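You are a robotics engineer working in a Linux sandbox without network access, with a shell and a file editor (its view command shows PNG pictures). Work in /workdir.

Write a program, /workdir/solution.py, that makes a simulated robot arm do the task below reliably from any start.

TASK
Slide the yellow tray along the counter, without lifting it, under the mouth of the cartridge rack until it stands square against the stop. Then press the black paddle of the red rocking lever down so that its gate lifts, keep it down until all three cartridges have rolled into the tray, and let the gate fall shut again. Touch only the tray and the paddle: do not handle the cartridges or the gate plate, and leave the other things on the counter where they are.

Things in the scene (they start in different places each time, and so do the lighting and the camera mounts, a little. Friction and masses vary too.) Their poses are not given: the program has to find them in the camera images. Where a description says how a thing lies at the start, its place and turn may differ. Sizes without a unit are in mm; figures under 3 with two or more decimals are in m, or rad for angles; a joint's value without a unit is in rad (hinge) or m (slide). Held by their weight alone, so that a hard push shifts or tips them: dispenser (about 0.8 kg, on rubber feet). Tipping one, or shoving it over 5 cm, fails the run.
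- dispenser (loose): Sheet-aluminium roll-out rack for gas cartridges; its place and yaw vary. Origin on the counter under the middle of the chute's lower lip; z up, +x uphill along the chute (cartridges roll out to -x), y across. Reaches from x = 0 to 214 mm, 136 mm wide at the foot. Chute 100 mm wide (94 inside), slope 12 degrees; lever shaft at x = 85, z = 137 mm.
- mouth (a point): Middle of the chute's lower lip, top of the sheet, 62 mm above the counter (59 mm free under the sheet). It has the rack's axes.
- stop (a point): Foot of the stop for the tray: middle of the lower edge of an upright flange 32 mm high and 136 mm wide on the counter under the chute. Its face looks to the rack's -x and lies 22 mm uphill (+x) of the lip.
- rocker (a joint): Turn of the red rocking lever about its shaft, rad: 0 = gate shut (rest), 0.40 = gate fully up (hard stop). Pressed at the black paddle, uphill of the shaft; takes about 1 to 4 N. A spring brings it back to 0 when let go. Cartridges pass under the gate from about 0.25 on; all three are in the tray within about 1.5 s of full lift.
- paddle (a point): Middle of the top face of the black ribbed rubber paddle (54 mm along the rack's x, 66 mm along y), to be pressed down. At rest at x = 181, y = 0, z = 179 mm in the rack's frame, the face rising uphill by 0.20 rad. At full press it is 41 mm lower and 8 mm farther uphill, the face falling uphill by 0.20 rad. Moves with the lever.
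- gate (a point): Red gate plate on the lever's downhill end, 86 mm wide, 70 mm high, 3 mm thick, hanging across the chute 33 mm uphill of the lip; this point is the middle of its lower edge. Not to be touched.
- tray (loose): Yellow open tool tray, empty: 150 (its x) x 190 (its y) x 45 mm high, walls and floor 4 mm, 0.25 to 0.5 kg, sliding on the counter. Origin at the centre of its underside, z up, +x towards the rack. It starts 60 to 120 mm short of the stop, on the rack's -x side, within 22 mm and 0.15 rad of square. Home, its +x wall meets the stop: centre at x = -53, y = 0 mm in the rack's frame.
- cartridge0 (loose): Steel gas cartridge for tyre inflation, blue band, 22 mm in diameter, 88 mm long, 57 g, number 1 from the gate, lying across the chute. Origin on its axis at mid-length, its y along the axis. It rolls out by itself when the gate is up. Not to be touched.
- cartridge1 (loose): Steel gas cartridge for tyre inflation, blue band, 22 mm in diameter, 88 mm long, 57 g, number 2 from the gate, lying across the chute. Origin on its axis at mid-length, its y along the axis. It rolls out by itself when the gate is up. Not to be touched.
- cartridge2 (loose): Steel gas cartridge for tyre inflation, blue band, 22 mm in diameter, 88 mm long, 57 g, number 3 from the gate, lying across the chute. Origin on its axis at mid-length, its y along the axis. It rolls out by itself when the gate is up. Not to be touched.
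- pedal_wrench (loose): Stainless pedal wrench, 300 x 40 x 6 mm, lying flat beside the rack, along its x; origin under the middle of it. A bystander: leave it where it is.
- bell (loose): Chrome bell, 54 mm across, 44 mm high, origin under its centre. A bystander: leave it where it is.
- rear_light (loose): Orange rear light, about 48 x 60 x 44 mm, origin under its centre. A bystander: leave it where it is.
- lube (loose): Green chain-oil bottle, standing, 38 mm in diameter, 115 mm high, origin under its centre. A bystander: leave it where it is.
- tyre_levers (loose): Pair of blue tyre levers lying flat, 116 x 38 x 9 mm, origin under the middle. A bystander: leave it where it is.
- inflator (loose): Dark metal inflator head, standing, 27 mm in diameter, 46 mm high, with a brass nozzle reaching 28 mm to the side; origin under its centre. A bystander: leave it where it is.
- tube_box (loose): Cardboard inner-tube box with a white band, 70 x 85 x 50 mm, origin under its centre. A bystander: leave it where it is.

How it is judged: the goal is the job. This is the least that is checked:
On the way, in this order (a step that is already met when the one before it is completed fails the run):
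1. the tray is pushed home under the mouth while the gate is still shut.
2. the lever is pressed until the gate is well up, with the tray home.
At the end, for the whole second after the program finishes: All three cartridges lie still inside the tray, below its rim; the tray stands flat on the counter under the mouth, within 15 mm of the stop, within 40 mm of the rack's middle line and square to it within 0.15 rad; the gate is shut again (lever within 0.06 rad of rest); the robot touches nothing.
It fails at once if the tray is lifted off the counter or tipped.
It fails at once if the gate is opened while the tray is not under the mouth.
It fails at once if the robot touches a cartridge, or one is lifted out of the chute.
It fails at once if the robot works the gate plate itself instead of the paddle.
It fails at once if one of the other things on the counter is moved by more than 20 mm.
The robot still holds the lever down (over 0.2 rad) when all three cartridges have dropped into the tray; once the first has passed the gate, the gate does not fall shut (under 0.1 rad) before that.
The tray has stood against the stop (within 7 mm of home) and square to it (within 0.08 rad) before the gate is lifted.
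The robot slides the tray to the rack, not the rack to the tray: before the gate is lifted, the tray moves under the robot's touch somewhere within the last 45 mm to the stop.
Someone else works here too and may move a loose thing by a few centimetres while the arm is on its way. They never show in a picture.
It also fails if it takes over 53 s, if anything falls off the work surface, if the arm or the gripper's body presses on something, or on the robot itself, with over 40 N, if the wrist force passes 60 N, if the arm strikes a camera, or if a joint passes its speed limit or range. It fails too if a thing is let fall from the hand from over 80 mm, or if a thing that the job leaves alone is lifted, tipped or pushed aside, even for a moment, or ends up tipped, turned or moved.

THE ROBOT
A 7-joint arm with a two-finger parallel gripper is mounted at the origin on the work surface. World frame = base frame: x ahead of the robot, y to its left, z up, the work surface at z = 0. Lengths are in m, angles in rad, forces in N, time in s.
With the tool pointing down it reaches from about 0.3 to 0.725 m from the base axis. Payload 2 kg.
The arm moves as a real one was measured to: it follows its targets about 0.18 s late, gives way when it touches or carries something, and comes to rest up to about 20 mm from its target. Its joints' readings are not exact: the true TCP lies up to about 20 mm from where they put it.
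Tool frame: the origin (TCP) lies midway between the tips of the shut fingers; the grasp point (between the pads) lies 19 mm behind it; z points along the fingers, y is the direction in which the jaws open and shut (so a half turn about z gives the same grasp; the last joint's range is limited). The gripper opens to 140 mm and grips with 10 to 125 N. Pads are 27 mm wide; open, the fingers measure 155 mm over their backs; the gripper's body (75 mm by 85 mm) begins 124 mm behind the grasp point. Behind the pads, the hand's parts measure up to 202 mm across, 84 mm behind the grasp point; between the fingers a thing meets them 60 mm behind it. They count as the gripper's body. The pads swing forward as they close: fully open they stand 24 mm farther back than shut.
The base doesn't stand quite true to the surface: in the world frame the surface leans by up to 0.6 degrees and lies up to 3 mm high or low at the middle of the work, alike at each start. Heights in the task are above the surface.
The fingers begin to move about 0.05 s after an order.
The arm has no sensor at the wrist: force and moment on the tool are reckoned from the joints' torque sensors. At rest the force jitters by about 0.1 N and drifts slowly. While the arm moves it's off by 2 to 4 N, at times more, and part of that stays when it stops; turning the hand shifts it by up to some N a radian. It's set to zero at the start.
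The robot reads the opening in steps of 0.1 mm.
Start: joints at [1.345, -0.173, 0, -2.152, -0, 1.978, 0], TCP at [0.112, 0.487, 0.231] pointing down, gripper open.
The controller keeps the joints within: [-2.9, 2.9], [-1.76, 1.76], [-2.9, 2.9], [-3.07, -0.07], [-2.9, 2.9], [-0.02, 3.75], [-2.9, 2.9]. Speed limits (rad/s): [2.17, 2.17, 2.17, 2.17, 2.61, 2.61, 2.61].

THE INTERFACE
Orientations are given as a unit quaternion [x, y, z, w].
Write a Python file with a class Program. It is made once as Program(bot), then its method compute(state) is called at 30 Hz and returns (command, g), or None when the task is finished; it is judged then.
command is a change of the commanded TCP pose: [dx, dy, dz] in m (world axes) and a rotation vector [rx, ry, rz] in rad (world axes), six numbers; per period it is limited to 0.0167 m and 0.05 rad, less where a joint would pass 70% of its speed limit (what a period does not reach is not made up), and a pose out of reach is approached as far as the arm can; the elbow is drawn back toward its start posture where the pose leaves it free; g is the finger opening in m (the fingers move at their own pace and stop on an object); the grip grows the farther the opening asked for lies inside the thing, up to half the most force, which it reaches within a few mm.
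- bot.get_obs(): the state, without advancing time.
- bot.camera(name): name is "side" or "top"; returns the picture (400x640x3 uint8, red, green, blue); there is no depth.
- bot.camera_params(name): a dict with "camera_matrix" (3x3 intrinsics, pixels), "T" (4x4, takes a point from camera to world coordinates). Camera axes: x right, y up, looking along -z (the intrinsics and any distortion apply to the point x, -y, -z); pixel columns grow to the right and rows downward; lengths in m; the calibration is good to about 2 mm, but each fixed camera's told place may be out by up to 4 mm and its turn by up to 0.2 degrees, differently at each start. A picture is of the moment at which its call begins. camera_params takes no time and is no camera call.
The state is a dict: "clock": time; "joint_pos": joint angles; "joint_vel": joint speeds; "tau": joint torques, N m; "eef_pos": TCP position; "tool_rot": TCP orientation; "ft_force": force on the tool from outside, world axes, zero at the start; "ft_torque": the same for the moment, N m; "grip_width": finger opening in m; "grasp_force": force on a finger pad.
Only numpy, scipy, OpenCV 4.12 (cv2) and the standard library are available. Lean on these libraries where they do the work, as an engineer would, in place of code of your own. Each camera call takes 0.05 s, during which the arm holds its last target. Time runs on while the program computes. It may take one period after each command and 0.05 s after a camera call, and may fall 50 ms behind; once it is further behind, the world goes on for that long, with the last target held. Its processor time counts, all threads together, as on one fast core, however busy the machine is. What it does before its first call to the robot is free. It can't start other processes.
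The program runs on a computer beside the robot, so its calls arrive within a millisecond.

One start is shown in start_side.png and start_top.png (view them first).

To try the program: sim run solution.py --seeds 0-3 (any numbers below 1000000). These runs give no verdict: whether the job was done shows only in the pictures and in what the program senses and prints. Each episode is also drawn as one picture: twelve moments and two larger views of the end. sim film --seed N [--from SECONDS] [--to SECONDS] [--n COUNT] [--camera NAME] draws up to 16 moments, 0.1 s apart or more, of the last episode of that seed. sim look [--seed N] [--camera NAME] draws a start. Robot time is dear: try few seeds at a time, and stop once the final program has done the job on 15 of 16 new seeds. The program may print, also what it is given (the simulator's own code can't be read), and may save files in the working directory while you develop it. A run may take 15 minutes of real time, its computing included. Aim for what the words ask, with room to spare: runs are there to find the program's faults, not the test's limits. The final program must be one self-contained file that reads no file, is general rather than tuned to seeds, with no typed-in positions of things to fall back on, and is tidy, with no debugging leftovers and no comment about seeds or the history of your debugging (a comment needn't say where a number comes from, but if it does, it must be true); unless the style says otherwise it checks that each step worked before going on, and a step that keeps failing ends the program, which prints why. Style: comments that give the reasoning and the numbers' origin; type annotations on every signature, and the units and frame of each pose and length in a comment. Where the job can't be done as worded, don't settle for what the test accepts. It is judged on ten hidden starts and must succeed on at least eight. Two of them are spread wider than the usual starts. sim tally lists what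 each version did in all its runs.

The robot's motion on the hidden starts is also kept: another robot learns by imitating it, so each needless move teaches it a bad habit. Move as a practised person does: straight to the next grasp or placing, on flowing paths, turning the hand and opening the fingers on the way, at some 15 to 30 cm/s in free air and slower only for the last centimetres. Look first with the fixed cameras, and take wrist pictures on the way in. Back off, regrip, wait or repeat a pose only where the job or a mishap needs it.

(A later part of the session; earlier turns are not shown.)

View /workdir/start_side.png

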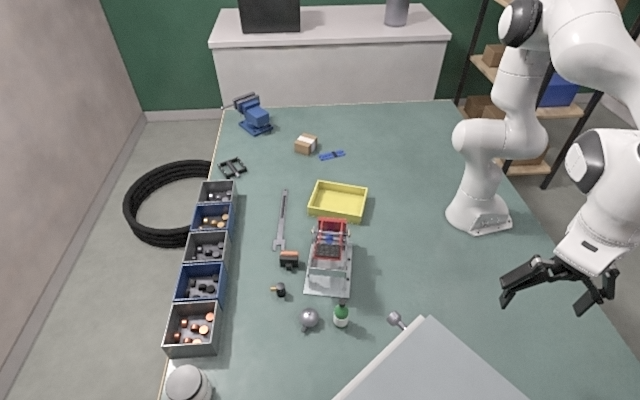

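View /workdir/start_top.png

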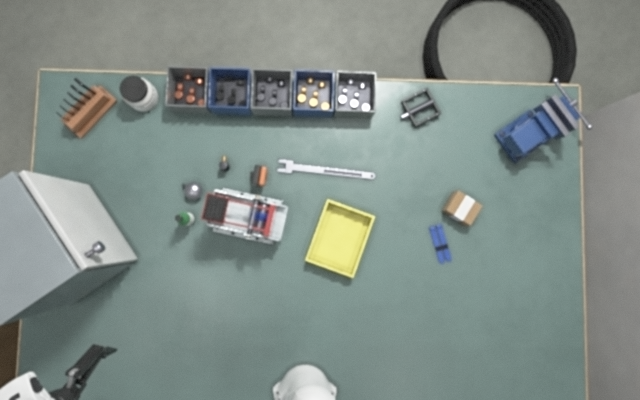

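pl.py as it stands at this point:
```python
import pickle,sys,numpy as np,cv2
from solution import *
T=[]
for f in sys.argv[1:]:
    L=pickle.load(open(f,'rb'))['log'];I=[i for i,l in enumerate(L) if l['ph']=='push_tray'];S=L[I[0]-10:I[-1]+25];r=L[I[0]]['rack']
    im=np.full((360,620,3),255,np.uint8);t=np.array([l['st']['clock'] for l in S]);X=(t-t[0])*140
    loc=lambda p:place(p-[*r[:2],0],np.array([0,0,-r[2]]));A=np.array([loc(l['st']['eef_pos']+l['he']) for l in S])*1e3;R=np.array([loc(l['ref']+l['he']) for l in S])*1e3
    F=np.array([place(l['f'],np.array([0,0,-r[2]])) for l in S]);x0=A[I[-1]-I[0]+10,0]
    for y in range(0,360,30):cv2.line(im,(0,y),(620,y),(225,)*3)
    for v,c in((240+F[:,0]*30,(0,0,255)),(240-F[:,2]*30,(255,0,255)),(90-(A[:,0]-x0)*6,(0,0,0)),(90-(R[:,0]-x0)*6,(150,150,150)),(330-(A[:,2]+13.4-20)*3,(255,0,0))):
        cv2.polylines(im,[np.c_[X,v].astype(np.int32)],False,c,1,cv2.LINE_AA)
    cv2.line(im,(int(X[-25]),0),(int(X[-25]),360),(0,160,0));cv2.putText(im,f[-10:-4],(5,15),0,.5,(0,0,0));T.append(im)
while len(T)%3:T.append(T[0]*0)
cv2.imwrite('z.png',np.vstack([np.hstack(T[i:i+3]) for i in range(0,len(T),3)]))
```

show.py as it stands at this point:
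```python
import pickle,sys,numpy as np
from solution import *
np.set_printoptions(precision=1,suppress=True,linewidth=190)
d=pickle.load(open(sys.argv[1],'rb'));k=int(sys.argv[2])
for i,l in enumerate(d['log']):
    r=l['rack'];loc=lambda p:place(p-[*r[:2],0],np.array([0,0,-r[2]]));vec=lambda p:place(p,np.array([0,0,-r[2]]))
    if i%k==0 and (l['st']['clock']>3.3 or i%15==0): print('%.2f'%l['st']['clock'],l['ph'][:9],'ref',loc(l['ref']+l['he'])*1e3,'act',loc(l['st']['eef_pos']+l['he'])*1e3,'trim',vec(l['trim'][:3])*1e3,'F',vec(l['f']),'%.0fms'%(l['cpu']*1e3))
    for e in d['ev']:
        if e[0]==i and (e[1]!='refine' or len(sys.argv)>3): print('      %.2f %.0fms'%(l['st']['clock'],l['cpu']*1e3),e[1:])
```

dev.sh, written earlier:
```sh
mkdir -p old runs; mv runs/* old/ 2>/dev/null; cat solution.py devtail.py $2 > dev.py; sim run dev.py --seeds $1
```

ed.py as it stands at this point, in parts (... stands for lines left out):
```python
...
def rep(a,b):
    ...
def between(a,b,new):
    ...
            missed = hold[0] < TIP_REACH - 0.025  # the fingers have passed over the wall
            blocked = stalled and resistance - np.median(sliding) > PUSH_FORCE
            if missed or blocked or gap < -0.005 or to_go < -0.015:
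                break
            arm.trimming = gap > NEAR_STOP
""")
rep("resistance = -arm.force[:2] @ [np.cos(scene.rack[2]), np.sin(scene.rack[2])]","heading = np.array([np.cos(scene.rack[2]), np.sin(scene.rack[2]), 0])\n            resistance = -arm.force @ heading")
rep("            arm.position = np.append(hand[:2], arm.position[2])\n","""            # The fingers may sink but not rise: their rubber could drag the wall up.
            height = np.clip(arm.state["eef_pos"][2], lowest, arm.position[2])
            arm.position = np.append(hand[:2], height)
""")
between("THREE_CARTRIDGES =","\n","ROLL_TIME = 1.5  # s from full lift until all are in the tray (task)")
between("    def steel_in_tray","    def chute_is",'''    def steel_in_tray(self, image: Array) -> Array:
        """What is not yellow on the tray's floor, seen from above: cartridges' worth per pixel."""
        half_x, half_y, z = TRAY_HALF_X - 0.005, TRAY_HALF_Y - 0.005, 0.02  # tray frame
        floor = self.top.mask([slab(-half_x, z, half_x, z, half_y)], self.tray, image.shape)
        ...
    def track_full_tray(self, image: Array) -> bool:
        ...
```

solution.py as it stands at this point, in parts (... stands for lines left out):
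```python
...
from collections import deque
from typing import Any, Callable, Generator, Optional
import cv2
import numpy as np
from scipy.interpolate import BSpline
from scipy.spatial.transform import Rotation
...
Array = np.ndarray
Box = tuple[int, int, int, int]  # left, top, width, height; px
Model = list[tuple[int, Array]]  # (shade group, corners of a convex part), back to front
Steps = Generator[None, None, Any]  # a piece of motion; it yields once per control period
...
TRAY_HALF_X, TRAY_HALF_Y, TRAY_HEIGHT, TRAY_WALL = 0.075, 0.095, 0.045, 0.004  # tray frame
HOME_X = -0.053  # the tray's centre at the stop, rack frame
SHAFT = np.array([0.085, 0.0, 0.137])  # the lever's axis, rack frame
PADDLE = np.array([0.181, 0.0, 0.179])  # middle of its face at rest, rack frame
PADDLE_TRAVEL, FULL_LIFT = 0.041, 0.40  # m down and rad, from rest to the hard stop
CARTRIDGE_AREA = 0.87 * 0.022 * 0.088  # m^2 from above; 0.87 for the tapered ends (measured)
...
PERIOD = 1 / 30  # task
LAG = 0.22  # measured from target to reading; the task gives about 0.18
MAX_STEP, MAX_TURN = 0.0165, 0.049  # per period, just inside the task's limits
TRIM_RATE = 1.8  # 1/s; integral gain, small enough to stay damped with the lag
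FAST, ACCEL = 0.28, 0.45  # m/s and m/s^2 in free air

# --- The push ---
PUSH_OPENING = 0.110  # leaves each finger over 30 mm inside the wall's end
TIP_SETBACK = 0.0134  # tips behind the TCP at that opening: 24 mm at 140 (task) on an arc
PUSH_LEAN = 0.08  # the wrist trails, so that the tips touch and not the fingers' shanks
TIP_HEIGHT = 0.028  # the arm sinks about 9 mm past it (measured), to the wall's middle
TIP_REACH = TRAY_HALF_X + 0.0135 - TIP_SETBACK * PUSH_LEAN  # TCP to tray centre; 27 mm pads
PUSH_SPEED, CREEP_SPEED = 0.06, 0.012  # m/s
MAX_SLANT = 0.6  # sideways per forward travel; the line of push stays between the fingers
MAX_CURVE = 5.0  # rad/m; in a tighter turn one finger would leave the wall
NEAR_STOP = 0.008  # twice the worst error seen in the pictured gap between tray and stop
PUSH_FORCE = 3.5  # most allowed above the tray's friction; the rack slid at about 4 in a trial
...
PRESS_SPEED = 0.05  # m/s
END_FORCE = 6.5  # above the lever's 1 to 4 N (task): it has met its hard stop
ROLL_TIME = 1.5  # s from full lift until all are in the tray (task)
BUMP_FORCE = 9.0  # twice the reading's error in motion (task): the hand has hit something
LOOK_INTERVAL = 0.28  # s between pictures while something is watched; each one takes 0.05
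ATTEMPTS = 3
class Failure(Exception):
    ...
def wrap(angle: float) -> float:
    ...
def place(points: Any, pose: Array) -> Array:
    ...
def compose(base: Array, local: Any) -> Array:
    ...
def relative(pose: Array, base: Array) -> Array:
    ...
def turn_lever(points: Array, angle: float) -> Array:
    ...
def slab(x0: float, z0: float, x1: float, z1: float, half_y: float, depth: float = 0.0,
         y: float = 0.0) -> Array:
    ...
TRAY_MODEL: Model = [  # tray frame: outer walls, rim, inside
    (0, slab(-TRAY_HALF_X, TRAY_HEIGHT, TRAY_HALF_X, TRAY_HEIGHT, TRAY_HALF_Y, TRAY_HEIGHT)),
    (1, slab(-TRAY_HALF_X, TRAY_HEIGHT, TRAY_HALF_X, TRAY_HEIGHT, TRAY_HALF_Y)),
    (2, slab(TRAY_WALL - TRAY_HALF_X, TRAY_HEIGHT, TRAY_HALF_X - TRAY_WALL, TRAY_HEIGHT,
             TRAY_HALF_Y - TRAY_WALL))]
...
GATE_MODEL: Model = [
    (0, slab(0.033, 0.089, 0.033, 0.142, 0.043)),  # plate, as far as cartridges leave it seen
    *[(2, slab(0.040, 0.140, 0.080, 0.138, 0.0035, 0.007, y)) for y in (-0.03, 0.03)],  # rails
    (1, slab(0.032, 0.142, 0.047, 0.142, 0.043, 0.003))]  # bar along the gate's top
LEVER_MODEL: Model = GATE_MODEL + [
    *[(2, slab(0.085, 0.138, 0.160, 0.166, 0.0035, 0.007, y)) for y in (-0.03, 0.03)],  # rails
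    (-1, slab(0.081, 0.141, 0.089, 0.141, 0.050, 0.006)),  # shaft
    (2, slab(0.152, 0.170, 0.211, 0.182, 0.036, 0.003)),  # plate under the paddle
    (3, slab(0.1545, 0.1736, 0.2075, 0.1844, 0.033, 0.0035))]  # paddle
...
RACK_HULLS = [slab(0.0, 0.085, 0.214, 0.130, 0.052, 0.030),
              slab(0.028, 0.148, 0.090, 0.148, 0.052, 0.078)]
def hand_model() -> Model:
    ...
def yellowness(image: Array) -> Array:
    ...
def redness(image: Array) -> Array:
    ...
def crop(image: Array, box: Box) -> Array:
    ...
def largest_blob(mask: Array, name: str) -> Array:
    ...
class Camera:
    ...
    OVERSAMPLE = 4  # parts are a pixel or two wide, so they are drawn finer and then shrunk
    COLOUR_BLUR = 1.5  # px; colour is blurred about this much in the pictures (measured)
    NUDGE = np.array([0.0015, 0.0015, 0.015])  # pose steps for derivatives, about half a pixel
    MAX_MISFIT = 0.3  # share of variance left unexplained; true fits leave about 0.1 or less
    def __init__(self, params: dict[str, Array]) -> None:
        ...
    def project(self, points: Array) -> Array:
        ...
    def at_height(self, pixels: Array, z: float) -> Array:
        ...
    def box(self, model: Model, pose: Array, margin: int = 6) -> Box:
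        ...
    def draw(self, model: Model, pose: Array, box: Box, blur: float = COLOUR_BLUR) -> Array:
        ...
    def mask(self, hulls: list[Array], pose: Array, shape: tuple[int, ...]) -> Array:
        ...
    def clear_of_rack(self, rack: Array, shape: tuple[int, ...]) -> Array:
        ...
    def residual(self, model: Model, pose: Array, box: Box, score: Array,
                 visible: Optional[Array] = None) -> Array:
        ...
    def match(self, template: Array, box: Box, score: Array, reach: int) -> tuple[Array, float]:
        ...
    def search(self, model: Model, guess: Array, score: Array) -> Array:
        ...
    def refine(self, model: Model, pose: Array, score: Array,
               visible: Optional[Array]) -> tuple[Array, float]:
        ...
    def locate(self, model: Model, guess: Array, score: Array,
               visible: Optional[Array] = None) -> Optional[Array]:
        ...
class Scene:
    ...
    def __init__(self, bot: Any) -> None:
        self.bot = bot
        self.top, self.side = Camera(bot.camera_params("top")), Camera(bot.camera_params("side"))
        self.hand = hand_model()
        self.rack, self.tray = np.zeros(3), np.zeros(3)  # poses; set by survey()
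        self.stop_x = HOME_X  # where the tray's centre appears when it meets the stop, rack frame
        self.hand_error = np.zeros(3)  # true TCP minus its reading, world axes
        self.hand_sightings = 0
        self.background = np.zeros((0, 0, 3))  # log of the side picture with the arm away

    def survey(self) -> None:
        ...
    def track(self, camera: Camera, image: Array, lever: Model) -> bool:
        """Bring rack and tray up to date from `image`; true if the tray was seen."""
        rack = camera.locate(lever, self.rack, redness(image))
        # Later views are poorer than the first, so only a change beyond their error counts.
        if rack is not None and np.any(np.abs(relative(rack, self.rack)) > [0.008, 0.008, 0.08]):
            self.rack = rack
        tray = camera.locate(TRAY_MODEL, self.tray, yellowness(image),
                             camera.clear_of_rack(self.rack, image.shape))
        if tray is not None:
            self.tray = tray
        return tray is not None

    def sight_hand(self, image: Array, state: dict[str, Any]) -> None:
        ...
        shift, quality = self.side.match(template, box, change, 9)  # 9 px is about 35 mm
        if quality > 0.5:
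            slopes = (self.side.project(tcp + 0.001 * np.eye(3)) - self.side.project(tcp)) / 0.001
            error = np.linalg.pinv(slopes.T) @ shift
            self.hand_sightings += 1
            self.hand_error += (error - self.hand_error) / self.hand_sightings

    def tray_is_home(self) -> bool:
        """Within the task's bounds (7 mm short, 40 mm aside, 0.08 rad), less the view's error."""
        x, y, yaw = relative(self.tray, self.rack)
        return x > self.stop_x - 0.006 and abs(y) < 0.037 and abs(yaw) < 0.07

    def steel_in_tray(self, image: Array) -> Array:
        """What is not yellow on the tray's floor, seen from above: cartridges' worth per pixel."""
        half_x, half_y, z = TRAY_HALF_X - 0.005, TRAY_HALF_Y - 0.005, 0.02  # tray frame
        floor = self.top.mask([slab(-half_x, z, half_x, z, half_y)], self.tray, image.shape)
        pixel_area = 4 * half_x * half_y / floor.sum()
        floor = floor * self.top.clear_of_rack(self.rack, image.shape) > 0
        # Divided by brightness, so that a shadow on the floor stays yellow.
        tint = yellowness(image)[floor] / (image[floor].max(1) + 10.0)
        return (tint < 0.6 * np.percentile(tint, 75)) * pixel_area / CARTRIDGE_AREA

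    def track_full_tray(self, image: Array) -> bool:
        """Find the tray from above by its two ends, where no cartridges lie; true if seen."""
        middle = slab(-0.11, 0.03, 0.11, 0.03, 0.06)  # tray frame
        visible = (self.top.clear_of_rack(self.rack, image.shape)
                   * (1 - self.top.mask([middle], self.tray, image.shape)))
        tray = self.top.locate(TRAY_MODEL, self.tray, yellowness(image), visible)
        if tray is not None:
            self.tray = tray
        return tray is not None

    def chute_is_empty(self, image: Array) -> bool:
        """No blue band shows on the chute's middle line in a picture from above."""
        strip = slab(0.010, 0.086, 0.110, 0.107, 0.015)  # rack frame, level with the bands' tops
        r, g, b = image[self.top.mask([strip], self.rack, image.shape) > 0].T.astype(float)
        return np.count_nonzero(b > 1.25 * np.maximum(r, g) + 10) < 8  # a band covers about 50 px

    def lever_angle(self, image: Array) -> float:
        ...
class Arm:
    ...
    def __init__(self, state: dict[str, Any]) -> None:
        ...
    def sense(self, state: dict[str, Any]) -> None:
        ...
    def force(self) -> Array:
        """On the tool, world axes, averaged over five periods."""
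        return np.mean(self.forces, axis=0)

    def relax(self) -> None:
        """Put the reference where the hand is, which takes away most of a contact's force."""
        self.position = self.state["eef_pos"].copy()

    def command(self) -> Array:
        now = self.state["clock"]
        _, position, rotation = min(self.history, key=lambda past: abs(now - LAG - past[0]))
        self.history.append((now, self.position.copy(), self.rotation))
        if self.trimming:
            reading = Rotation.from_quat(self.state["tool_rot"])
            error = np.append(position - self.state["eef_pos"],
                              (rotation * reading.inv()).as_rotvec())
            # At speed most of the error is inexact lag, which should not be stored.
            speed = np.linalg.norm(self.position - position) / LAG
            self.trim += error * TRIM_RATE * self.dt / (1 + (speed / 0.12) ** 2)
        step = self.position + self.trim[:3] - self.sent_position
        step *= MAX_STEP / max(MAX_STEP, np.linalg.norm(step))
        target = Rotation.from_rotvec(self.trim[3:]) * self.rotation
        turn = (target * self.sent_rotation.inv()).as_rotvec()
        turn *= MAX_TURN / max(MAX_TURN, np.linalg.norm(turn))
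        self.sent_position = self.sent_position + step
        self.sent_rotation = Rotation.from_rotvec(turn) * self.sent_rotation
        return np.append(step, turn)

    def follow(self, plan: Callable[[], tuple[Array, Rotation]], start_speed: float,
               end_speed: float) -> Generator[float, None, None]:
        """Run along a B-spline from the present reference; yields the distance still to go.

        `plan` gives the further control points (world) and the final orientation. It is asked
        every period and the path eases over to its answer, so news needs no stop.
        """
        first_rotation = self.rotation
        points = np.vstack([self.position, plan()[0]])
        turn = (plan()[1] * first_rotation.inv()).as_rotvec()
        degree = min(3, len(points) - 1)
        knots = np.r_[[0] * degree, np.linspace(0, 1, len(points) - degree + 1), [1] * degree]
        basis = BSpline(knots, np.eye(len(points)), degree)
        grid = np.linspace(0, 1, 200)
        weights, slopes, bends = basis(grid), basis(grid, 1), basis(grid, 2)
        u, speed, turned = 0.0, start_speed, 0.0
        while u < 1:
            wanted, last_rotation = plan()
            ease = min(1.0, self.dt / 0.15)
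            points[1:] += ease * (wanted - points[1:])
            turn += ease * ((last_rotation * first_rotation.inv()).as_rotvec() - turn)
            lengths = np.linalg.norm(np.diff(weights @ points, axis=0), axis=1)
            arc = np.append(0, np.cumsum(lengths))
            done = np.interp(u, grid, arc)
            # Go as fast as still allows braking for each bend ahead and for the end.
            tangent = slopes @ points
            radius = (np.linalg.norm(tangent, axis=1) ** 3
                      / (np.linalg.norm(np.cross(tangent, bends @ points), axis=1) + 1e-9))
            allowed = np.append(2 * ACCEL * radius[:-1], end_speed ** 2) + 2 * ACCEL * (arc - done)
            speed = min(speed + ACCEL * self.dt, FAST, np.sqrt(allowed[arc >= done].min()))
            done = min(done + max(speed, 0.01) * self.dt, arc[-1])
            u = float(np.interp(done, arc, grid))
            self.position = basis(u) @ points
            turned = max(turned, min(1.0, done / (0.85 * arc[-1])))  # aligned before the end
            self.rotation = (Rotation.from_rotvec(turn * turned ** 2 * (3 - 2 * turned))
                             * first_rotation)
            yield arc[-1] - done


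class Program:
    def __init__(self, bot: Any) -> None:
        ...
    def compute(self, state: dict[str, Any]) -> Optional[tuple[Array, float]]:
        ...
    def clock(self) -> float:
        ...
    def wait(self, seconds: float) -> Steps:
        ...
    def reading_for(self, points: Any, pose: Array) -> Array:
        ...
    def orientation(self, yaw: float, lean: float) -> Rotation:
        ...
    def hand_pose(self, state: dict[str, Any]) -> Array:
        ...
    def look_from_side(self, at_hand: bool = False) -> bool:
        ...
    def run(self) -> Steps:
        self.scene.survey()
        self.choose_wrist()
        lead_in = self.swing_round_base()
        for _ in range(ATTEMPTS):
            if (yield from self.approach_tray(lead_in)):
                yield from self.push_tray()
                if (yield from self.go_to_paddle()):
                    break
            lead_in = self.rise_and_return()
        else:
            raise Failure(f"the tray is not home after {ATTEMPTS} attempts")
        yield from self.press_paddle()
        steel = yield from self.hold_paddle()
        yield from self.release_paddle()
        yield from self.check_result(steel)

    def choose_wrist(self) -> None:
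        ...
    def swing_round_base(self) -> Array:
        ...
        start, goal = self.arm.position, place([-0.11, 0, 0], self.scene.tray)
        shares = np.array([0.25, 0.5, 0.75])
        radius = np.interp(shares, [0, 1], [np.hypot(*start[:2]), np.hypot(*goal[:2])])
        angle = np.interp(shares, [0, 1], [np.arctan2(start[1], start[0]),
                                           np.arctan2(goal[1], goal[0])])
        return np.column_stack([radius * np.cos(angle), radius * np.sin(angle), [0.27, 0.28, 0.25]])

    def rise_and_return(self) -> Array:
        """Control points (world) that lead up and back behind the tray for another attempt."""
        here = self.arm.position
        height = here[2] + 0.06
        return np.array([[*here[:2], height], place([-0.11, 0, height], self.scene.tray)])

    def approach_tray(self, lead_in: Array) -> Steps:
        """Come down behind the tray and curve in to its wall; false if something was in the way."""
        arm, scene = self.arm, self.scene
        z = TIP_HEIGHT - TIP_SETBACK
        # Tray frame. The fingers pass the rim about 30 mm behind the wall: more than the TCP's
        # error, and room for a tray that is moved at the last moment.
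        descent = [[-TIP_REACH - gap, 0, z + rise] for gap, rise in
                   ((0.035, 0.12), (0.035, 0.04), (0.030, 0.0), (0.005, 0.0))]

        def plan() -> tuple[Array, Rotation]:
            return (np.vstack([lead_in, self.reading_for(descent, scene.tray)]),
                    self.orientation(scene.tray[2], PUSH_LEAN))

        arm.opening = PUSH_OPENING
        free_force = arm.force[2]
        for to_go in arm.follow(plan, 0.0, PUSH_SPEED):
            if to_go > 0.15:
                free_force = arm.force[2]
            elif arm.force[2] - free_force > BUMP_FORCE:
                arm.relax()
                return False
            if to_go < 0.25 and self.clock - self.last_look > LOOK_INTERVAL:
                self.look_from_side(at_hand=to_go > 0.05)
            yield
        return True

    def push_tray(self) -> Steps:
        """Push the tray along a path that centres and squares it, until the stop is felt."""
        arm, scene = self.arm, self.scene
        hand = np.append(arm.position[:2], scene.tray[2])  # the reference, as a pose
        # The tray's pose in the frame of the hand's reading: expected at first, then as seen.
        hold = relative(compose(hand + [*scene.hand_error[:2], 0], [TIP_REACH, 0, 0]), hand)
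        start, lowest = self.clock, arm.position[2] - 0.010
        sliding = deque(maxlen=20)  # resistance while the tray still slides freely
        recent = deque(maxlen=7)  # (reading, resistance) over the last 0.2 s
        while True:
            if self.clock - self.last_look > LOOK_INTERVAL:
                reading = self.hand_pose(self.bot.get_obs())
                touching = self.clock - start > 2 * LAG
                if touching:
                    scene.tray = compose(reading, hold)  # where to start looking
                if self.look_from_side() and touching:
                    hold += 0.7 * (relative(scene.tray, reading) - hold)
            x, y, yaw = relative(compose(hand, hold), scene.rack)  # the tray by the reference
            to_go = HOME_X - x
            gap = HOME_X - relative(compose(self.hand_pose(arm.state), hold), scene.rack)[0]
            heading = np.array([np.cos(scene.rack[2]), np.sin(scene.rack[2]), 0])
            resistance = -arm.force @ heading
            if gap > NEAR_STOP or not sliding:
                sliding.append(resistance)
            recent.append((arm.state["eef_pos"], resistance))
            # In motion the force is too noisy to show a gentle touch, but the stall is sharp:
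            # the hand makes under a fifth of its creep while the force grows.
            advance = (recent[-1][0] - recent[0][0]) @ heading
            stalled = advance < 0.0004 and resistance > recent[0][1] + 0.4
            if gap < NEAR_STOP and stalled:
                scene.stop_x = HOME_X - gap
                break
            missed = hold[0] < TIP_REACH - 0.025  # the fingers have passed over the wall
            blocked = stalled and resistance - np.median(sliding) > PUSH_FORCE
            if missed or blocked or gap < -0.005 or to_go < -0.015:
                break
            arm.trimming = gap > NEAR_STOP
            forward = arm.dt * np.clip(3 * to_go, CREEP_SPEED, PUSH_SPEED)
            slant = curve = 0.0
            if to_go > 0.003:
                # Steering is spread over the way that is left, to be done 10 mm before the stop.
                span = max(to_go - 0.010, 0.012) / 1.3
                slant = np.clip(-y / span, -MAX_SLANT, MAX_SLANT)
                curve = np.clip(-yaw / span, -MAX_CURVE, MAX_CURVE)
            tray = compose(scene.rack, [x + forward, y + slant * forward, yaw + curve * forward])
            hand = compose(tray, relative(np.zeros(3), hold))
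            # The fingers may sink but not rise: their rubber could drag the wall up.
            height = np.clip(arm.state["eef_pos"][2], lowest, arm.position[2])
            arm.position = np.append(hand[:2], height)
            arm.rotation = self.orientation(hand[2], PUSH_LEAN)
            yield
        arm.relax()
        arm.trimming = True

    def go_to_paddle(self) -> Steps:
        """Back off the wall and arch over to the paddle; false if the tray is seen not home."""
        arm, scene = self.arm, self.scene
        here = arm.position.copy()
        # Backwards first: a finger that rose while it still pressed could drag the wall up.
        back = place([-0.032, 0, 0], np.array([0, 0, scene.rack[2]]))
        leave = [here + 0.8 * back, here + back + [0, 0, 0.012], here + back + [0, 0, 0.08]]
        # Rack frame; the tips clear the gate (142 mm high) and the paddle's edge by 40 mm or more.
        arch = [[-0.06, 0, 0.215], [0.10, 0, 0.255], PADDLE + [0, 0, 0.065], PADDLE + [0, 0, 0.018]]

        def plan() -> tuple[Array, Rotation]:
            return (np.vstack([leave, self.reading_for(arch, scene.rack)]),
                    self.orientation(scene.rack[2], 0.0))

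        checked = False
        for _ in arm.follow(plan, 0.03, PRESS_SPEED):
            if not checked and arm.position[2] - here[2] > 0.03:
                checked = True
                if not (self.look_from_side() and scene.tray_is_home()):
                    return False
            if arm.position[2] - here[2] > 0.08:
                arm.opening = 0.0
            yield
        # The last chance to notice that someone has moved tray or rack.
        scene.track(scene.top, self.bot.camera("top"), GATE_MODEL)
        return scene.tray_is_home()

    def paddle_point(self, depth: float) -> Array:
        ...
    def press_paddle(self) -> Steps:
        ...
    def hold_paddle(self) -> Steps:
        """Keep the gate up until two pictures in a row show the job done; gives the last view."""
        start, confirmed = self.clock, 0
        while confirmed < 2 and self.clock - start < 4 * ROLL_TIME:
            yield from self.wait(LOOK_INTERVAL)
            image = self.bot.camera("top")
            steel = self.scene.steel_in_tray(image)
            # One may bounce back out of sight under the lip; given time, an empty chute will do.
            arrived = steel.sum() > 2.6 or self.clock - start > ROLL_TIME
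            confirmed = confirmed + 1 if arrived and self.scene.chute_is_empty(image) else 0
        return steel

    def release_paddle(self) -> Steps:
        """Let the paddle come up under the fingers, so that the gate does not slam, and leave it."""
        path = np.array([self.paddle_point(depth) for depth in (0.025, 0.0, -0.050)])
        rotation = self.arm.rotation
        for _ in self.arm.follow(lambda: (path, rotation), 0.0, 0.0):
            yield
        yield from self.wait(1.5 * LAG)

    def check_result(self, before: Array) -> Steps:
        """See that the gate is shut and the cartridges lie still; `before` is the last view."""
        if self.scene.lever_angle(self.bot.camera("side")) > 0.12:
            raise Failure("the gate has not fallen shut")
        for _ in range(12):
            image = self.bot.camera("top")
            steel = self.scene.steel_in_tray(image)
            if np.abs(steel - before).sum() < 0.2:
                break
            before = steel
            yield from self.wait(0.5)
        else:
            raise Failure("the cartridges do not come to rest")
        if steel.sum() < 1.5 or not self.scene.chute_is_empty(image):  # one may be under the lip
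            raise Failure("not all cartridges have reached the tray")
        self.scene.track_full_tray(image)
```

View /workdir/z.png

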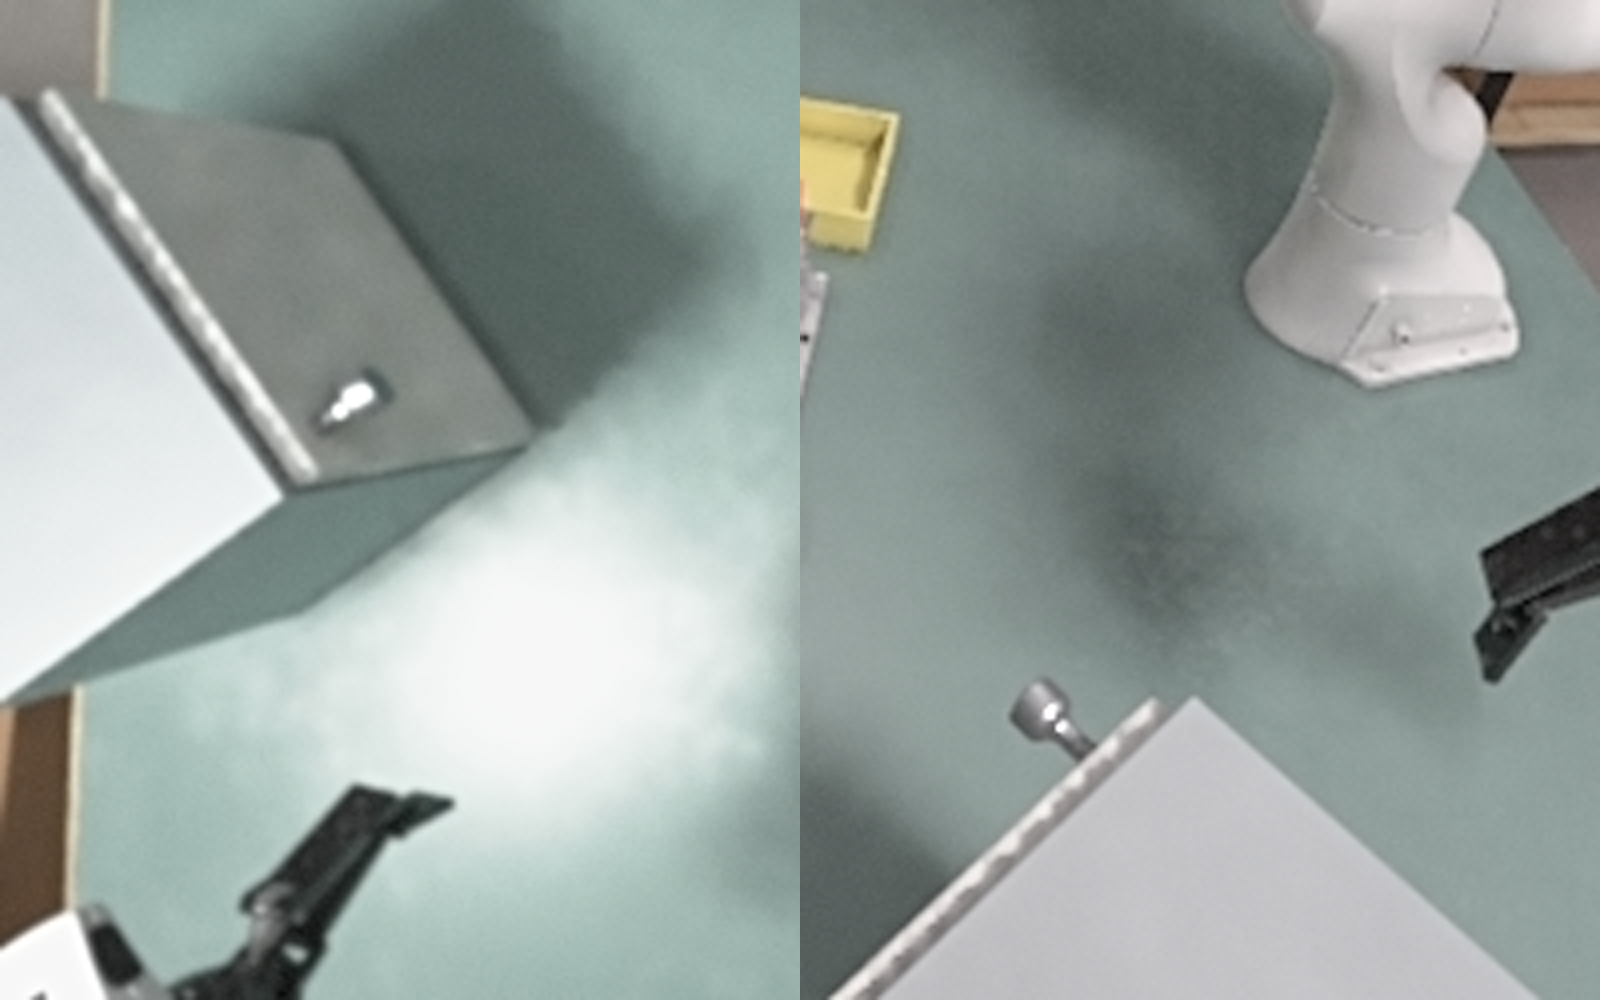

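```bash
cd /workdir; export OMP_NUM_THREADS=1 OPENBLAS_NUM_THREADS=1; cat > cl.py <<'E'
import pickle,glob
from solution import *
np.set_printoptions(precision=3,suppress=True)
d=pickle.load(open('data/s0.pkl','rb'));t,s=Camera(d['top_p']),Camera(d['side_p'])
def tri(a,b):
    a=np.array(a)/4+[0,150]-.4;b=(np.array(b)-[800,0])/4+[340,150]-.4
    z=min(np.arange(0,.6,.002),key=lambda z:np.linalg.norm(t.at_height(a,z)-s.at_height(b,z)));return t.at_height(a,z)
C=[tri((312,478),(1155,700)),tri((372,388),(1038,703))];print(C)
H=np.vstack([np.linspace(p[0],p[-1],8) for _,p in hand_model()]+[p for _,p in hand_model()])
for f in sorted(glob.glob('runs/*')+glob.glob('old/*')):
    L=pickle.load(open(f,'rb'))['log'];m=[9,9]
    for l in L:
        P=Rotation.from_quat(l['st']['tool_rot']).apply(H)+l['st']['eef_pos']
        for k,c in enumerate(C):
            D=P-c
            if k==0:D[:,2]=np.maximum(D[:,2],0)
            m[k]=min(m[k],np.linalg.norm(D,axis=1).min())
    print(f,L[0]['rack'],np.array(m))
E
python3 cl.py
```

```text
[array([0.375, 0.513, 0.31 ]), array([0.425, 0.495, 0.282])]
old/r_446294.pkl [ 0.446 -0.035  1.489] [0.104 0.123]
old/r_454619.pkl [0.455 0.018 1.85 ] [0.097 0.111]
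old/r_493952.pkl [ 0.494 -0.053  1.334] [0.108 0.129]
old/r_504936.pkl [ 0.505 -0.067  1.284] [0.106 0.125]
old/r_527996.pkl [0.528 0.162 1.333] [0.11  0.128]
old/r_531105.pkl [0.531 0.198 1.448] [0.107 0.111]
old/r_585983.pkl [ 0.586 -0.045  1.609] [0.089 0.1  ]
runs/r_456009.pkl [0.456 0.148 1.76 ] [0.102 0.118]
runs/r_461078.pkl [0.461 0.106 1.363] [0.113 0.136]
runs/r_466702.pkl [0.467 0.127 1.775] [0.101 0.116]
runs/r_473166.pkl [0.473 0.037 1.304] [0.108 0.129]
runs/r_496049.pkl [0.496 0.018 1.407] [0.105 0.124]
runs/r_497911.pkl [0.498 0.075 1.741] [0.096 0.108]
runs/r_510915.pkl [0.511 0.095 1.351] [0.106 0.125]
runs/r_517608.pkl [0.518 0.002 1.299] [0.106 0.126]
runs/r_556585.pkl [0.557 0.141 1.385] [0.107 0.126]
```

```bash
cd /workdir; cp edh.py ed.py; cat >> ed.py <<'E'
rep('''            # The fingers may sink but not rise: their rubber could drag the wall up.
            height = np.clip(arm.state["eef_pos"][2], lowest, arm.position[2])
            arm.position = np.append(hand[:2], height)
''','''            arm.position = np.append(hand[:2], arm.position[2])
            arm.stay_low(lowest)  # rising fingers could drag the wall up with their rubber
''')
rep('''    def command(self) -> Array:''','''    def stay_low(self, lowest: float) -> None:
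        """If the hand has sunk below the reference, keep it there (down to `lowest`, world z)."""
        drop = self.position[2] - np.clip(self.state["eef_pos"][2], lowest, self.position[2])
        self.position[2] -= drop
        self.trim[2] += drop  # so that the target itself does not move
        for _, past, _ in self.history:
            past[2] = min(past[2], self.position[2])

    def command(self) -> Array:''')
between("TIP_HEIGHT =","\n","TIP_HEIGHT = 0.029  # the arm sinks up to 9 mm past it (measured), to the wall's middle")
rep('''            points[1:] += ease * (wanted - points[1:])
''','''            points[1:] += ease * (wanted - points[1:])
            # While the goal is jumping by centimetres, give the path time to catch up with it.
            top_speed = FAST / (1 + (np.abs(wanted - points[1:]).max() / 0.012) ** 4)
''')
rep("speed = min(speed + ACCEL * self.dt, FAST, np.sqrt(allowed[arc >= done].min()))","speed = min(speed + ACCEL * self.dt, top_speed, np.sqrt(allowed[arc >= done].min()))")
between("    def track_full_tray","    def chute_is","")
rep('''        tray = camera.locate(TRAY_MODEL, self.tray, yellowness(image),
                             camera.clear_of_rack(self.rack, image.shape))
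''','''        visible = camera.clear_of_rack(self.rack, image.shape)
        if self.loaded:  # go by the tray's two ends, and leave out where the cartridges roll
            visible *= 1 - camera.mask([slab(-0.11, 0.03, 0.11, 0.03, 0.06)], self.tray, image.shape)
        tray = camera.locate(TRAY_MODEL, self.tray, yellowness(image), visible)
''')
rep("        self.hand_error = np.zeros(3)  # true","        self.loaded = False  # whether the cartridges are in the tray\n        self.hand_error = np.zeros(3)  # true")
between("    def tray_is_home","    def steel_in",'''    def tray_is_home(self) -> bool:
        """Inside the task's bounds: 7 mm and 0.08 rad when empty, 15 mm and 0.15 rad when full."""
        x, y, yaw = relative(self.tray, self.rack)
        gap, skew = (0.011, 0.12) if self.loaded else (0.006, 0.07)
        return x > self.stop_x - gap and abs(y) < 0.037 and abs(yaw) < skew  # 40 mm aside (task)

''')
rep('''        yield from self.check_result(steel)
''','''        self.scene.loaded = True
        if self.scene.lever_angle(self.bot.camera("side")) > 0.12:  # 0.06 plus the view's error
            raise Failure("the gate has not fallen shut")
        steel = yield from self.let_settle(steel)
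        # One cartridge can lie out of sight under the lip.
        if steel.sum() < 1.5:
            raise Failure("not all cartridges are in the tray")
        yield from self.reseat_tray()
''')
between("    def check_result",None,'''    def let_settle(self, before: Optional[Array]) -> Steps:
        """Wait until the cartridges lie still, starting from an earlier view if there is one."""
        for _ in range(12):
            steel = self.scene.steel_in_tray(self.bot.camera("top"))
            if before is not None and np.abs(steel - before).sum() < 0.2:  # about 2 mm of rolling
                return steel
            before = steel
            yield from self.wait(0.5)
        raise Failure("the cartridges do not come to rest")

    def reseat_tray(self) -> Steps:
        """The cartridges knock a light tray back (up to 8 mm in trials); if too far, push again."""
        scene = self.scene
        if not scene.track(scene.top, self.bot.camera("top"), GATE_MODEL):
            raise Failure("the full tray is not recognised")
        if scene.tray_is_home():
            return
        if (yield from self.approach_tray(self.rise_and_return())):
            yield from self.push_tray()
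        path, rotation = self.leave_wall(), self.arm.rotation
        for _ in self.arm.follow(lambda: (path, rotation), 0.03, 0.0):
            yield
        yield from self.wait(ROLL_TIME)  # the push sets the cartridges rolling
        if not (self.look_from_side() and scene.tray_is_home()):
            raise Failure("the full tray could not be pushed home again")
''')
between("    def let_settle","    def reseat_tray",'''    def let_settle(self, before: Array) -> Steps:
        """Wait until the cartridges lie still, starting from an earlier view; gives the last."""
        for _ in range(12):
            steel = self.scene.steel_in_tray(self.bot.camera("top"))
            if np.abs(steel - before).sum() < 0.2:  # about 2 mm of rolling
                return steel
            before = steel
            yield from self.wait(0.5)
        raise Failure("the cartridges do not come to rest")

''')
rep('''        return steel

    def release_paddle''','''        if not self.scene.chute_is_empty(image):
            yield from self.release_paddle()
            raise Failure("a cartridge is stuck in the chute")
        return steel

    def release_paddle''')
between("    def go_to_paddle","        # Rack frame; the tips",'''    def leave_wall(self) -> Array:
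        """Control points (world) back from the tray and then up, so as not to drag on its wall."""
        return place([[-0.026, 0, 0], [-0.032, 0, 0.012], [-0.032, 0, 0.08]],
                     np.array([0, 0, self.scene.rack[2]])) + self.arm.position

    def go_to_paddle(self) -> Steps:
        """Back off the wall and arch over to the paddle; false if the tray is seen not home."""
        arm, scene = self.arm, self.scene
        here, leave = arm.position.copy(), self.leave_wall()
''')
between("    def rise_and_return","    def approach_tray",'''    def rise_and_return(self) -> Array:
        """Control points (world) that lead up and back behind the tray for another attempt."""
        here = self.arm.position
        height = max(here[2] + 0.04, 0.12)
        return np.array([[*here[:2], height], place([-0.09, 0, height], self.scene.tray)])

''')
open('solution.py','w').write(s)
E
python3 ed.py
cat > f_move.py <<'E'

# fault: believed tray and rack are off by centimetres until late in the approach
_sv=Scene.survey
def _s2(s):
    _sv(s);k=int(s.rack[0]*1e6)%3
    s.tray=compose(s.tray,[(.035,.02,.15),(-.02,-.04,-.2),(.04,-.01,0)][k]);s.rack=compose(s.rack,[(-.02,.03,-.15),(.04,0,.1),(0,-.035,.2)][k]);print('fault',k)
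Scene.survey=_s2
_tr=Scene.track
def _t2(s,c,im,lv):
    if not getattr(s,'_on',0) and s.bot.get_obs()['eef_pos'][2]>.15: return True
    s._on=1;return _tr(s,c,im,lv)
Scene.track=_t2
E
cat > f_retry.py <<'E'

# fault: half-turned wrist; first push ends 25 mm short; full tray declared not home once
def _cw(s): s.half_turn=np.pi
_P.choose_wrist=_cw
_pt=_P.push_tray
def push_tray(s):
    n=s._n=getattr(s,'_n',0)+1
    for _ in _pt(s):
        if n==1 and relative(s.scene.tray,s.scene.rack)[0]>-.1: s.arm.relax();return
        yield
_P.push_tray=push_tray
_th=Scene.tray_is_home
def _t3(s):
    if s.loaded and not getattr(s,'_x',0): s._x=1;return False
    return _th(s)
Scene.tray_is_home=_t3
E
sh dev.sh 16-18 f_move.py| grep -v drawn; python3 summ.py runs/*; python3 pl.py runs/*;sh dev.sh 19 f_retry.py; python3 summ.py runs/*
```

View /workdir/z.png

```text
seed 16: ran (13.75 s, 0.05 s of it while the program computed)
  peaks (forces smoothed over 0.04 s; joint_speed as a share of its limit): {'wrist_N': 8.15, 'joint_speed': 0.32}
  printed:
    fault 0
    r_428175
seed 17: ran (14.33 s)
  peaks (forces smoothed over 0.04 s; joint_speed as a share of its limit): {'wrist_N': 10.54, 'joint_speed': 0.28}
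  printed:
    fault 0
    r_534576
seed 18: ran (13.48 s)
  peaks (forces smoothed over 0.04 s; joint_speed as a share of its limit): {'wrist_N': 7.46, 'joint_speed': 0.31}
  printed:
    fault 2
    r_517970
3 run
runs/r_428175.pkl rack,tray0 ([460.0, 26.4, 1472.0], [-131.4, -16.3, -60.0]) he [-6.3  3.8 -3.4] 4 4
   [('appro', 0.0), ('push_', 4.2), ('go_to', 6.5), ('press', 9.0), ('hold_', 10.5), ('relea', 11.1), ('end', 12.2)] cpu 38
   track [(-132, -16, -61), (-132, -16, -62), (-132, -16, -66), (-131, -17, -58), (-125, -17, -30), (-109, -16, -10), (-88, -10, -11), (-69, -3, -3), (-58, 1, -4), (-55, 2, 3), (-52, 2, 1), (-52, 2, 4), (-52, 2, 3), (-53, 2, 3)]
   RACK CHANGED [[459.8, 26.5, 1473.0], [459.8, 26.5, 1473.0], [459.8, 26.5, 1473.0], [459.8, 26.5, 1473.0], [459.8, 26.5, 1473.0], [459.8, 26.5, 1473.0], [459.8, 26.5, 1473.0], [459.8, 26.5, 1473.0], [459.8, 26.5, 1473.0], [459.8, 26.5, 1473.0], [459.8, 26.5, 1473.0], [459.8, 26.5, 1473.0], [459.8, 26.5, 1473.0], [459.8, 26.5, 1473.0]]
   gate vs start [array([ 23.8, -27. , 148.1]), array([ 23.8, -27.1, 150.3]), array([ 25.2, -27. , 149.9])] tray end [-28.3 -32.6 153.7] tipz 19..44 maxmisfit 0.189
   press at [191.3  -1.  146. ] F [-1.7 -0.2  7.3] [2.96, 2.94, 2.97] [True, True, True] [0.0] q7min -2.10
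runs/r_517970.pkl rack,tray0 ([484.1, 17.9, 1314.2], [-127.4, 5.3, 49.1]) he [-4.2  4.3 -4.4] 4 4
   [('appro', 0.0), ('push_', 4.2), ('go_to', 6.3), ('press', 8.7), ('hold_', 10.3), ('relea', 10.8), ('end', 12.0)] cpu 35
   track [(-125, 14, 24), (-126, 14, 26), (-126, 14, 18), (-126, 14, 18), (-118, 12, 55), (-104, 6, 44), (-84, 0, 15), (-66, -1, 6), (-56, -1, 8), (-52, -1, 0), (-52, -1, -5), (-52, -1, -11), (-54, -1, -7)]
   RACK CHANGED [[487.3, 15.5, 1349.7], [487.3, 15.5, 1349.7], [487.3, 15.5, 1349.7], [487.3, 15.5, 1349.7], [487.3, 15.5, 1349.7], [487.3, 15.5, 1349.7], [487.3, 15.5, 1349.7], [487.3, 15.5, 1349.7], [487.3, 15.5, 1349.7], [487.3, 15.5, 1349.7], [487.3, 15.5, 1349.7], [487.3, 15.5, 1349.7], [487.3, 15.5, 1349.7]]
   gate vs start [array([   6.2,   34.1, -202.3]), array([   6.2,   34.6, -210.2]), array([   7.3,   34.2, -197.9])] tray end [ -48.3   38.6 -171.2] tipz 19..41 maxmisfit 0.122
   press at [191.7  -2.3 144.7] F [-1.9  0.1  8.5] [2.81, 2.78, 2.83] [True, True, True] [0.0] q7min -2.05
runs/r_534576.pkl rack,tray0 ([565.9, 7.0, 1502.6], [-139.1, 6.3, -103.6]) he [-6.4  6.1 -7.1] 4 4
   [('appro', 0.0), ('push_', 4.5), ('go_to', 6.8), ('press', 9.2), ('hold_', 11.1), ('relea', 11.7), ('end', 12.9)] cpu 31
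   track [(-136, 7, -110), (-136, 7, -111), (-136, 7, -110), (-136, 7, -110), (-120, 2, -70), (-104, -1, -46), (-87, -1, -25), (-70, -1, -4), (-58, -1, -3), (-55, 0, -2), (-52, 0, 0), (-52, 0, -1), (-52, 2, 3), (-51, 1, 2)]
   RACK CHANGED [[566.5, 4.0, 1502.2], [566.5, 4.0, 1502.2], [566.5, 4.0, 1502.2], [566.5, 4.0, 1502.2], [566.5, 4.0, 1502.2], [566.5, 4.0, 1502.2], [566.5, 4.0, 1502.2], [566.5, 4.0, 1502.2], [566.5, 4.0, 1502.2], [566.5, 4.0, 1502.2], [566.5, 4.0, 1502.2], [566.5, 4.0, 1502.2], [566.5, 4.0, 1502.2], [566.5, 4.0, 1502.2]]
   gate vs start [array([ 22.9, -26.7, 146.3]), array([ 23.1, -25.9, 140.9]), array([ 24.7, -25.2, 133.3])] tray end [-29.5 -34.4 151.1] tipz 22..42 maxmisfit 0.08
   press at [190.7  -1.6 141.8] F [-2.4 -0.2 10.8] [2.8, 2.82, 2.84] [True, True, True] [0.0] q7min -2.11
seed 19: ran (21.53 s)
  peaks (forces smoothed over 0.04 s; joint_speed as a share of its limit): {'wrist_N': 10.14, 'joint_speed': 0.33}
  printed:
    r_526864
seed 19 drawn, picture: /workdir/pics/film_36_19.png
1 run
runs/r_526864.pkl rack,tray0 ([526.9, 32.7, 1301.4], [-144.7, -4.3, 138.1]) he [-1.3  6.5 -7.8] 10 10
   [('appro', 0.0), ('push_', 4.2), ('go_to', 5.4), ('appro', 5.8), ('push_', 7.6), ('go_to', 8.7), ('press', 11.1), ('hold_', 12.9), ('relea', 13.5), ('resea', 14.7), ('end', 20.2)] cpu 33
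   track [(-144, -4, 135), (-144, -4, 136), (-145, -4, 135), (-145, -4, 141), (-144, -5, 146), (-137, -5, 159), (-122, -6, 124), (-102, -5, 84), (-84, -2, 28), (-72, 0, 8), (-72, 0, 8), (-73, 0, 9), (-73, 0, 7), (-73, 0, 6), (-73, 0, 9), (-73, 0, 12), (-72, 0, 19), (-62, -3, 33), (-54, -5, 24), (-53, -6, 22), (-52, -6, 21), (-52, -4, 23), (-55, -4, 23), (-55, -5, 16), (-55, -5, 17), (-55, -5, 14), (-55, -5, 13), (-54, -6, 17), (-53, -5, 30), (-53, -5, 31)]
   gate vs start [array([-1. , -0.6,  7. ]), array([-0.8, -0.5,  8.3]), array([-0.2, -0.1, -1.2])] tray end [-52.8  -5.1  30.7] tipz 21..39 maxmisfit 0.137
   press at [191.5  -2.3 141.1] F [-2.4  0.8  8.3] [3.02, 2.92, 2.94] [True, True, True] [0.0] q7min -0.06
```

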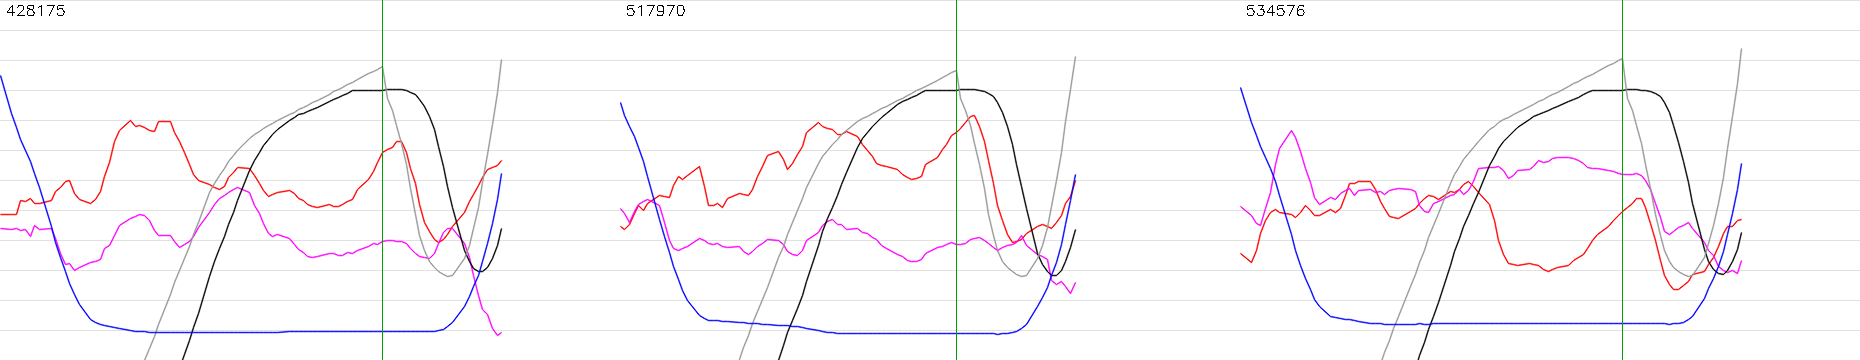

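```bash
cd /workdir; export OMP_NUM_THREADS=1 OPENBLAS_NUM_THREADS=1; python3 show.py old/r_534576.pkl 2 | awk '($1>3.5&&$1<5)' | cut -c1-170
cat > f_lat.py <<'E'

# fault: goal 40 mm to one side of the tray's start, to find the steering limit; stops after the push
_pt=_P.push_tray
def push_tray(s):
    sc=s.scene;y=relative(sc.tray,sc.rack)[1];true=sc.rack.copy()
    fake=compose(true,[0,y-np.sign(y)*.045,0]);tr=sc.track
    def t(c,im,lv):
        sc.rack=true.copy();r=tr(c,im,lv);sc.rack=fake;print(np.round(relative(sc.tray,fake)*1e3),end='');return r
    sc.track=t;sc.rack=fake
    yield from _pt(s)
    raise Failure('test end')
_P.push_tray=push_tray
E
sh dev.sh 2,4 f_lat.py | grep -v drawn
cat > sv.py <<'E'
import pickle,glob
from solution import *
class B:
    def __init__(s,P,I,f): s.P,s.I,s.f=P,I,f
    def camera_params(s,n): return s.P[n]
    def camera(s,n): return np.clip(s.f(s.I[n].astype(float)),0,255).astype(np.uint8)
rg=np.random.default_rng(0)
F=dict(dark=lambda x:x*.5+rg.normal(0,2,x.shape),bright=lambda x:x*1.35,warm=lambda x:x*[1.1,1,.86],vwarm=lambda x:x*[1.15,1,.75],cool=lambda x:x*[.88,1,1.12],haze=lambda x:x*.6+80)
S=[]
for f in glob.glob('runs/*')+glob.glob('old/*'):
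    d=pickle.load(open(f,'rb'));S.append((d['par'],{n:im for n,_,im in d['pics'][:2]}))
for k,fn in F.items():
    bad=[];E=[]
    for P,I in S:
        a=Scene(B(P,I,lambda x:x));a.survey();b=Scene(B(P,I,fn))
        try: b.survey();E.append(np.abs(np.r_[relative(b.rack,a.rack),relative(b.tray,a.tray),(a.side.shift-b.side.shift)/1e3]))
        except Failure as e: bad.append(str(e))
    print(k,len(S),len(bad),set(bad),np.round(np.max(E,0)*1e3,1) if E else '')
E
python3 sv.py
```

```text
3.53 approach_ ref [-168.4  -37.8  131.6] act [-112.1  -16.2  168.2] trim [ 0.8 -1.7  2. ] F [ 0.5 -0.6  3. ] 0ms
3.60 approach_ ref [-181.5  -40.2  118.5] act [-129.1  -18.2  159.1] trim [ 0.7 -1.9  1.9] F [-0.2 -0.8  2.1] 0ms
3.67 approach_ ref [-191.7  -42.   103.5] act [-143.6  -20.2  150.6] trim [ 0.6 -2.2  1.8] F [-0.2 -0.8  1.9] 0ms
3.73 approach_ ref [-218.7   17.3   88. ] act [-176.8   30.6  140.5] trim [ 0.1 -2.5  1.7] F [ 1.  -0.4  2.2] 28ms
      3.73 28ms ('sight_hand', (3, [-6.7, 6.0, -6.9]))
      3.73 28ms ('track', (True, [566.5, 4.0, 1502.2], [-136.2, 7.0, -110.4]))
3.85 approach_ ref [-243.7   19.3   80.2] act [-202.5   29.9  118.1] trim [-0.2 -3.1  1.4] F [ 0.5 -0.8  2. ] 1ms
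3.92 approach_ ref [-249.3   19.7   73.4] act [-213.1   30.9  104.8] trim [-0.3 -3.5  1.1] F [-0.2 -1.2  1.6] 0ms
3.98 approach_ ref [-252.3   20.    64.6] act [-222.6   30.7   93. ] trim [-0.2 -4.   0.8] F [ 0.  -1.4  1.1] 0ms
      4.02 11ms ('sight_hand', (4, [-6.4, 6.1, -7.1]))
      4.02 11ms ('track', (True, [566.5, 4.0, 1502.2], [-136.3, 7.1, -110.6]))
4.10 approach_ ref [-253.7   20.    43.4] act [-240.8   30.4   75.7] trim [-0.9 -5.   0.7] F [ 0.8 -0.9  0.8] 1ms
4.17 approach_ ref [-251.5   19.8   31.2] act [-248.4   31.    67.8] trim [-1.1 -5.5  0.8] F [-0.2 -0.6  0.5] 0ms
4.23 approach_ ref [-246.4   19.3   22.3] act [-252.4   30.2   60.5] trim [-1.1 -5.9  0.8] F [-0.9 -0.7  1.6] 0ms
4.30 approach_ ref [-239.2   18.5   17.5] act [-253.8   27.6   51.5] trim [-1.1 -6.2  0.6] F [-0.9 -0.7  3. ] 10ms
      4.30 10ms ('track', (True, [566.5, 4.0, 1502.2], [-136.0, 7.1, -109.8]))
4.42 approach_ ref [-227.8   17.2   15.6] act [-250.6   23.4   33. ] trim [-1.  -6.7 -0.1] F [-0.8 -0.9  3.4] 0ms
4.48 push_tray ref [-223.8   16.1   15.6] act [-246.7   21.9   23.8] trim [-0.8 -6.9 -0.9] F [-1.2 -0.5  2.4] 1ms
4.55 push_tray ref [-219.9   14.9   15.6] act [-240.7   20.    16.8] trim [-0.5 -7.1 -1.2] F [-0.8 -0.2  1.4] 0ms
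      4.58 10ms ('track', (True, [566.5, 4.0, 1502.2], [-136.5, 7.1, -110.3]))
4.67 push_tray ref [-212.9   12.9   11. ] act [-227.9   14.6   11. ] trim [ 0.1 -6.9  3.4] F [-1.   0.3  1.4] 0ms
4.73 push_tray ref [-208.9   11.8   10.4] act [-222.5   12.1   10.4] trim [ 0.2 -6.6  4.1] F [-1.1  0.7  1.6] 0ms
4.80 push_tray ref [-204.9   10.7    9.9] act [-218.7   10.1    9.9] trim [ 0.3 -6.2  4.5] F [-1.9  1.   1.7] 0ms
4.87 push_tray ref [-200.8    9.6    9.5] act [-215.     8.2    9.5] trim [ 0.3 -5.8  5. ] F [-2.   0.5  1.6] 16ms
      4.87 16ms ('track', (True, [566.5, 4.0, 1502.2], [-120.2, 2.5, -69.8]))
4.98 push_tray ref [-193.8    7.8    8.8] act [-209.     5.3    8.8] trim [ 0.7 -4.8  5.7] F [-1.7  0.1  1.6] 0ms
seed 2: ran (7.52 s)
  peaks (forces smoothed over 0.04 s; joint_speed as a share of its limit): {'wrist_N': 3.31, 'joint_speed': 0.33}
  printed:
    [-115.   45. -103.][-107.   45.  -56.][-91.  38. -24.][-73.  26.   6.][-59.  17.  12.][-54.  13.   2.][-53.  12.  -6.]Stopped: test end.
    r_493952
seed 4: ran (7.03 s)
  peaks (forces smoothed over 0.04 s; joint_speed as a share of its limit): {'wrist_N': 4.36, 'joint_speed': 0.34}
  printed:
    [-114.   44.   31.][-111.   43.   64.][-97.  36.  74.][-78.  23.  46.][-64.  14.  12.][-59.  10.   1.][-56.   8.  -0.][-52.   7.   1.]Stopped: test end.
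    r_527996
2 run
dark 22 0 set() [0.4 0.9 8.5 0.3 0.2 4.3 0.1 0.1]
bright 22 2 {'the tray is not recognised from the side', 'the tray is not recognised from above'} [ 0.6  1.6 13.6  2.8  1.5  9.6  0.3  0.9]
warm 22 3 {'the lever is not recognised from above', 'the tray is not recognised from above'} [ 2.7  1.6 14.9  1.5  1.2  4.8  0.5  0.7]
vwarm 22 22 {'the lever is not recognised from above', 'the tray is not recognised from above'} 
cool 22 4 {'the lever is not recognised from above', 'the tray is not recognised from the side'} [ 3.3  2.3 37.7  1.4  1.3  2.2  0.4  0.8]
haze 22 0 set() [ 0.3  1.5 14.   0.1  0.1  2.1  0.1  0.1]
```

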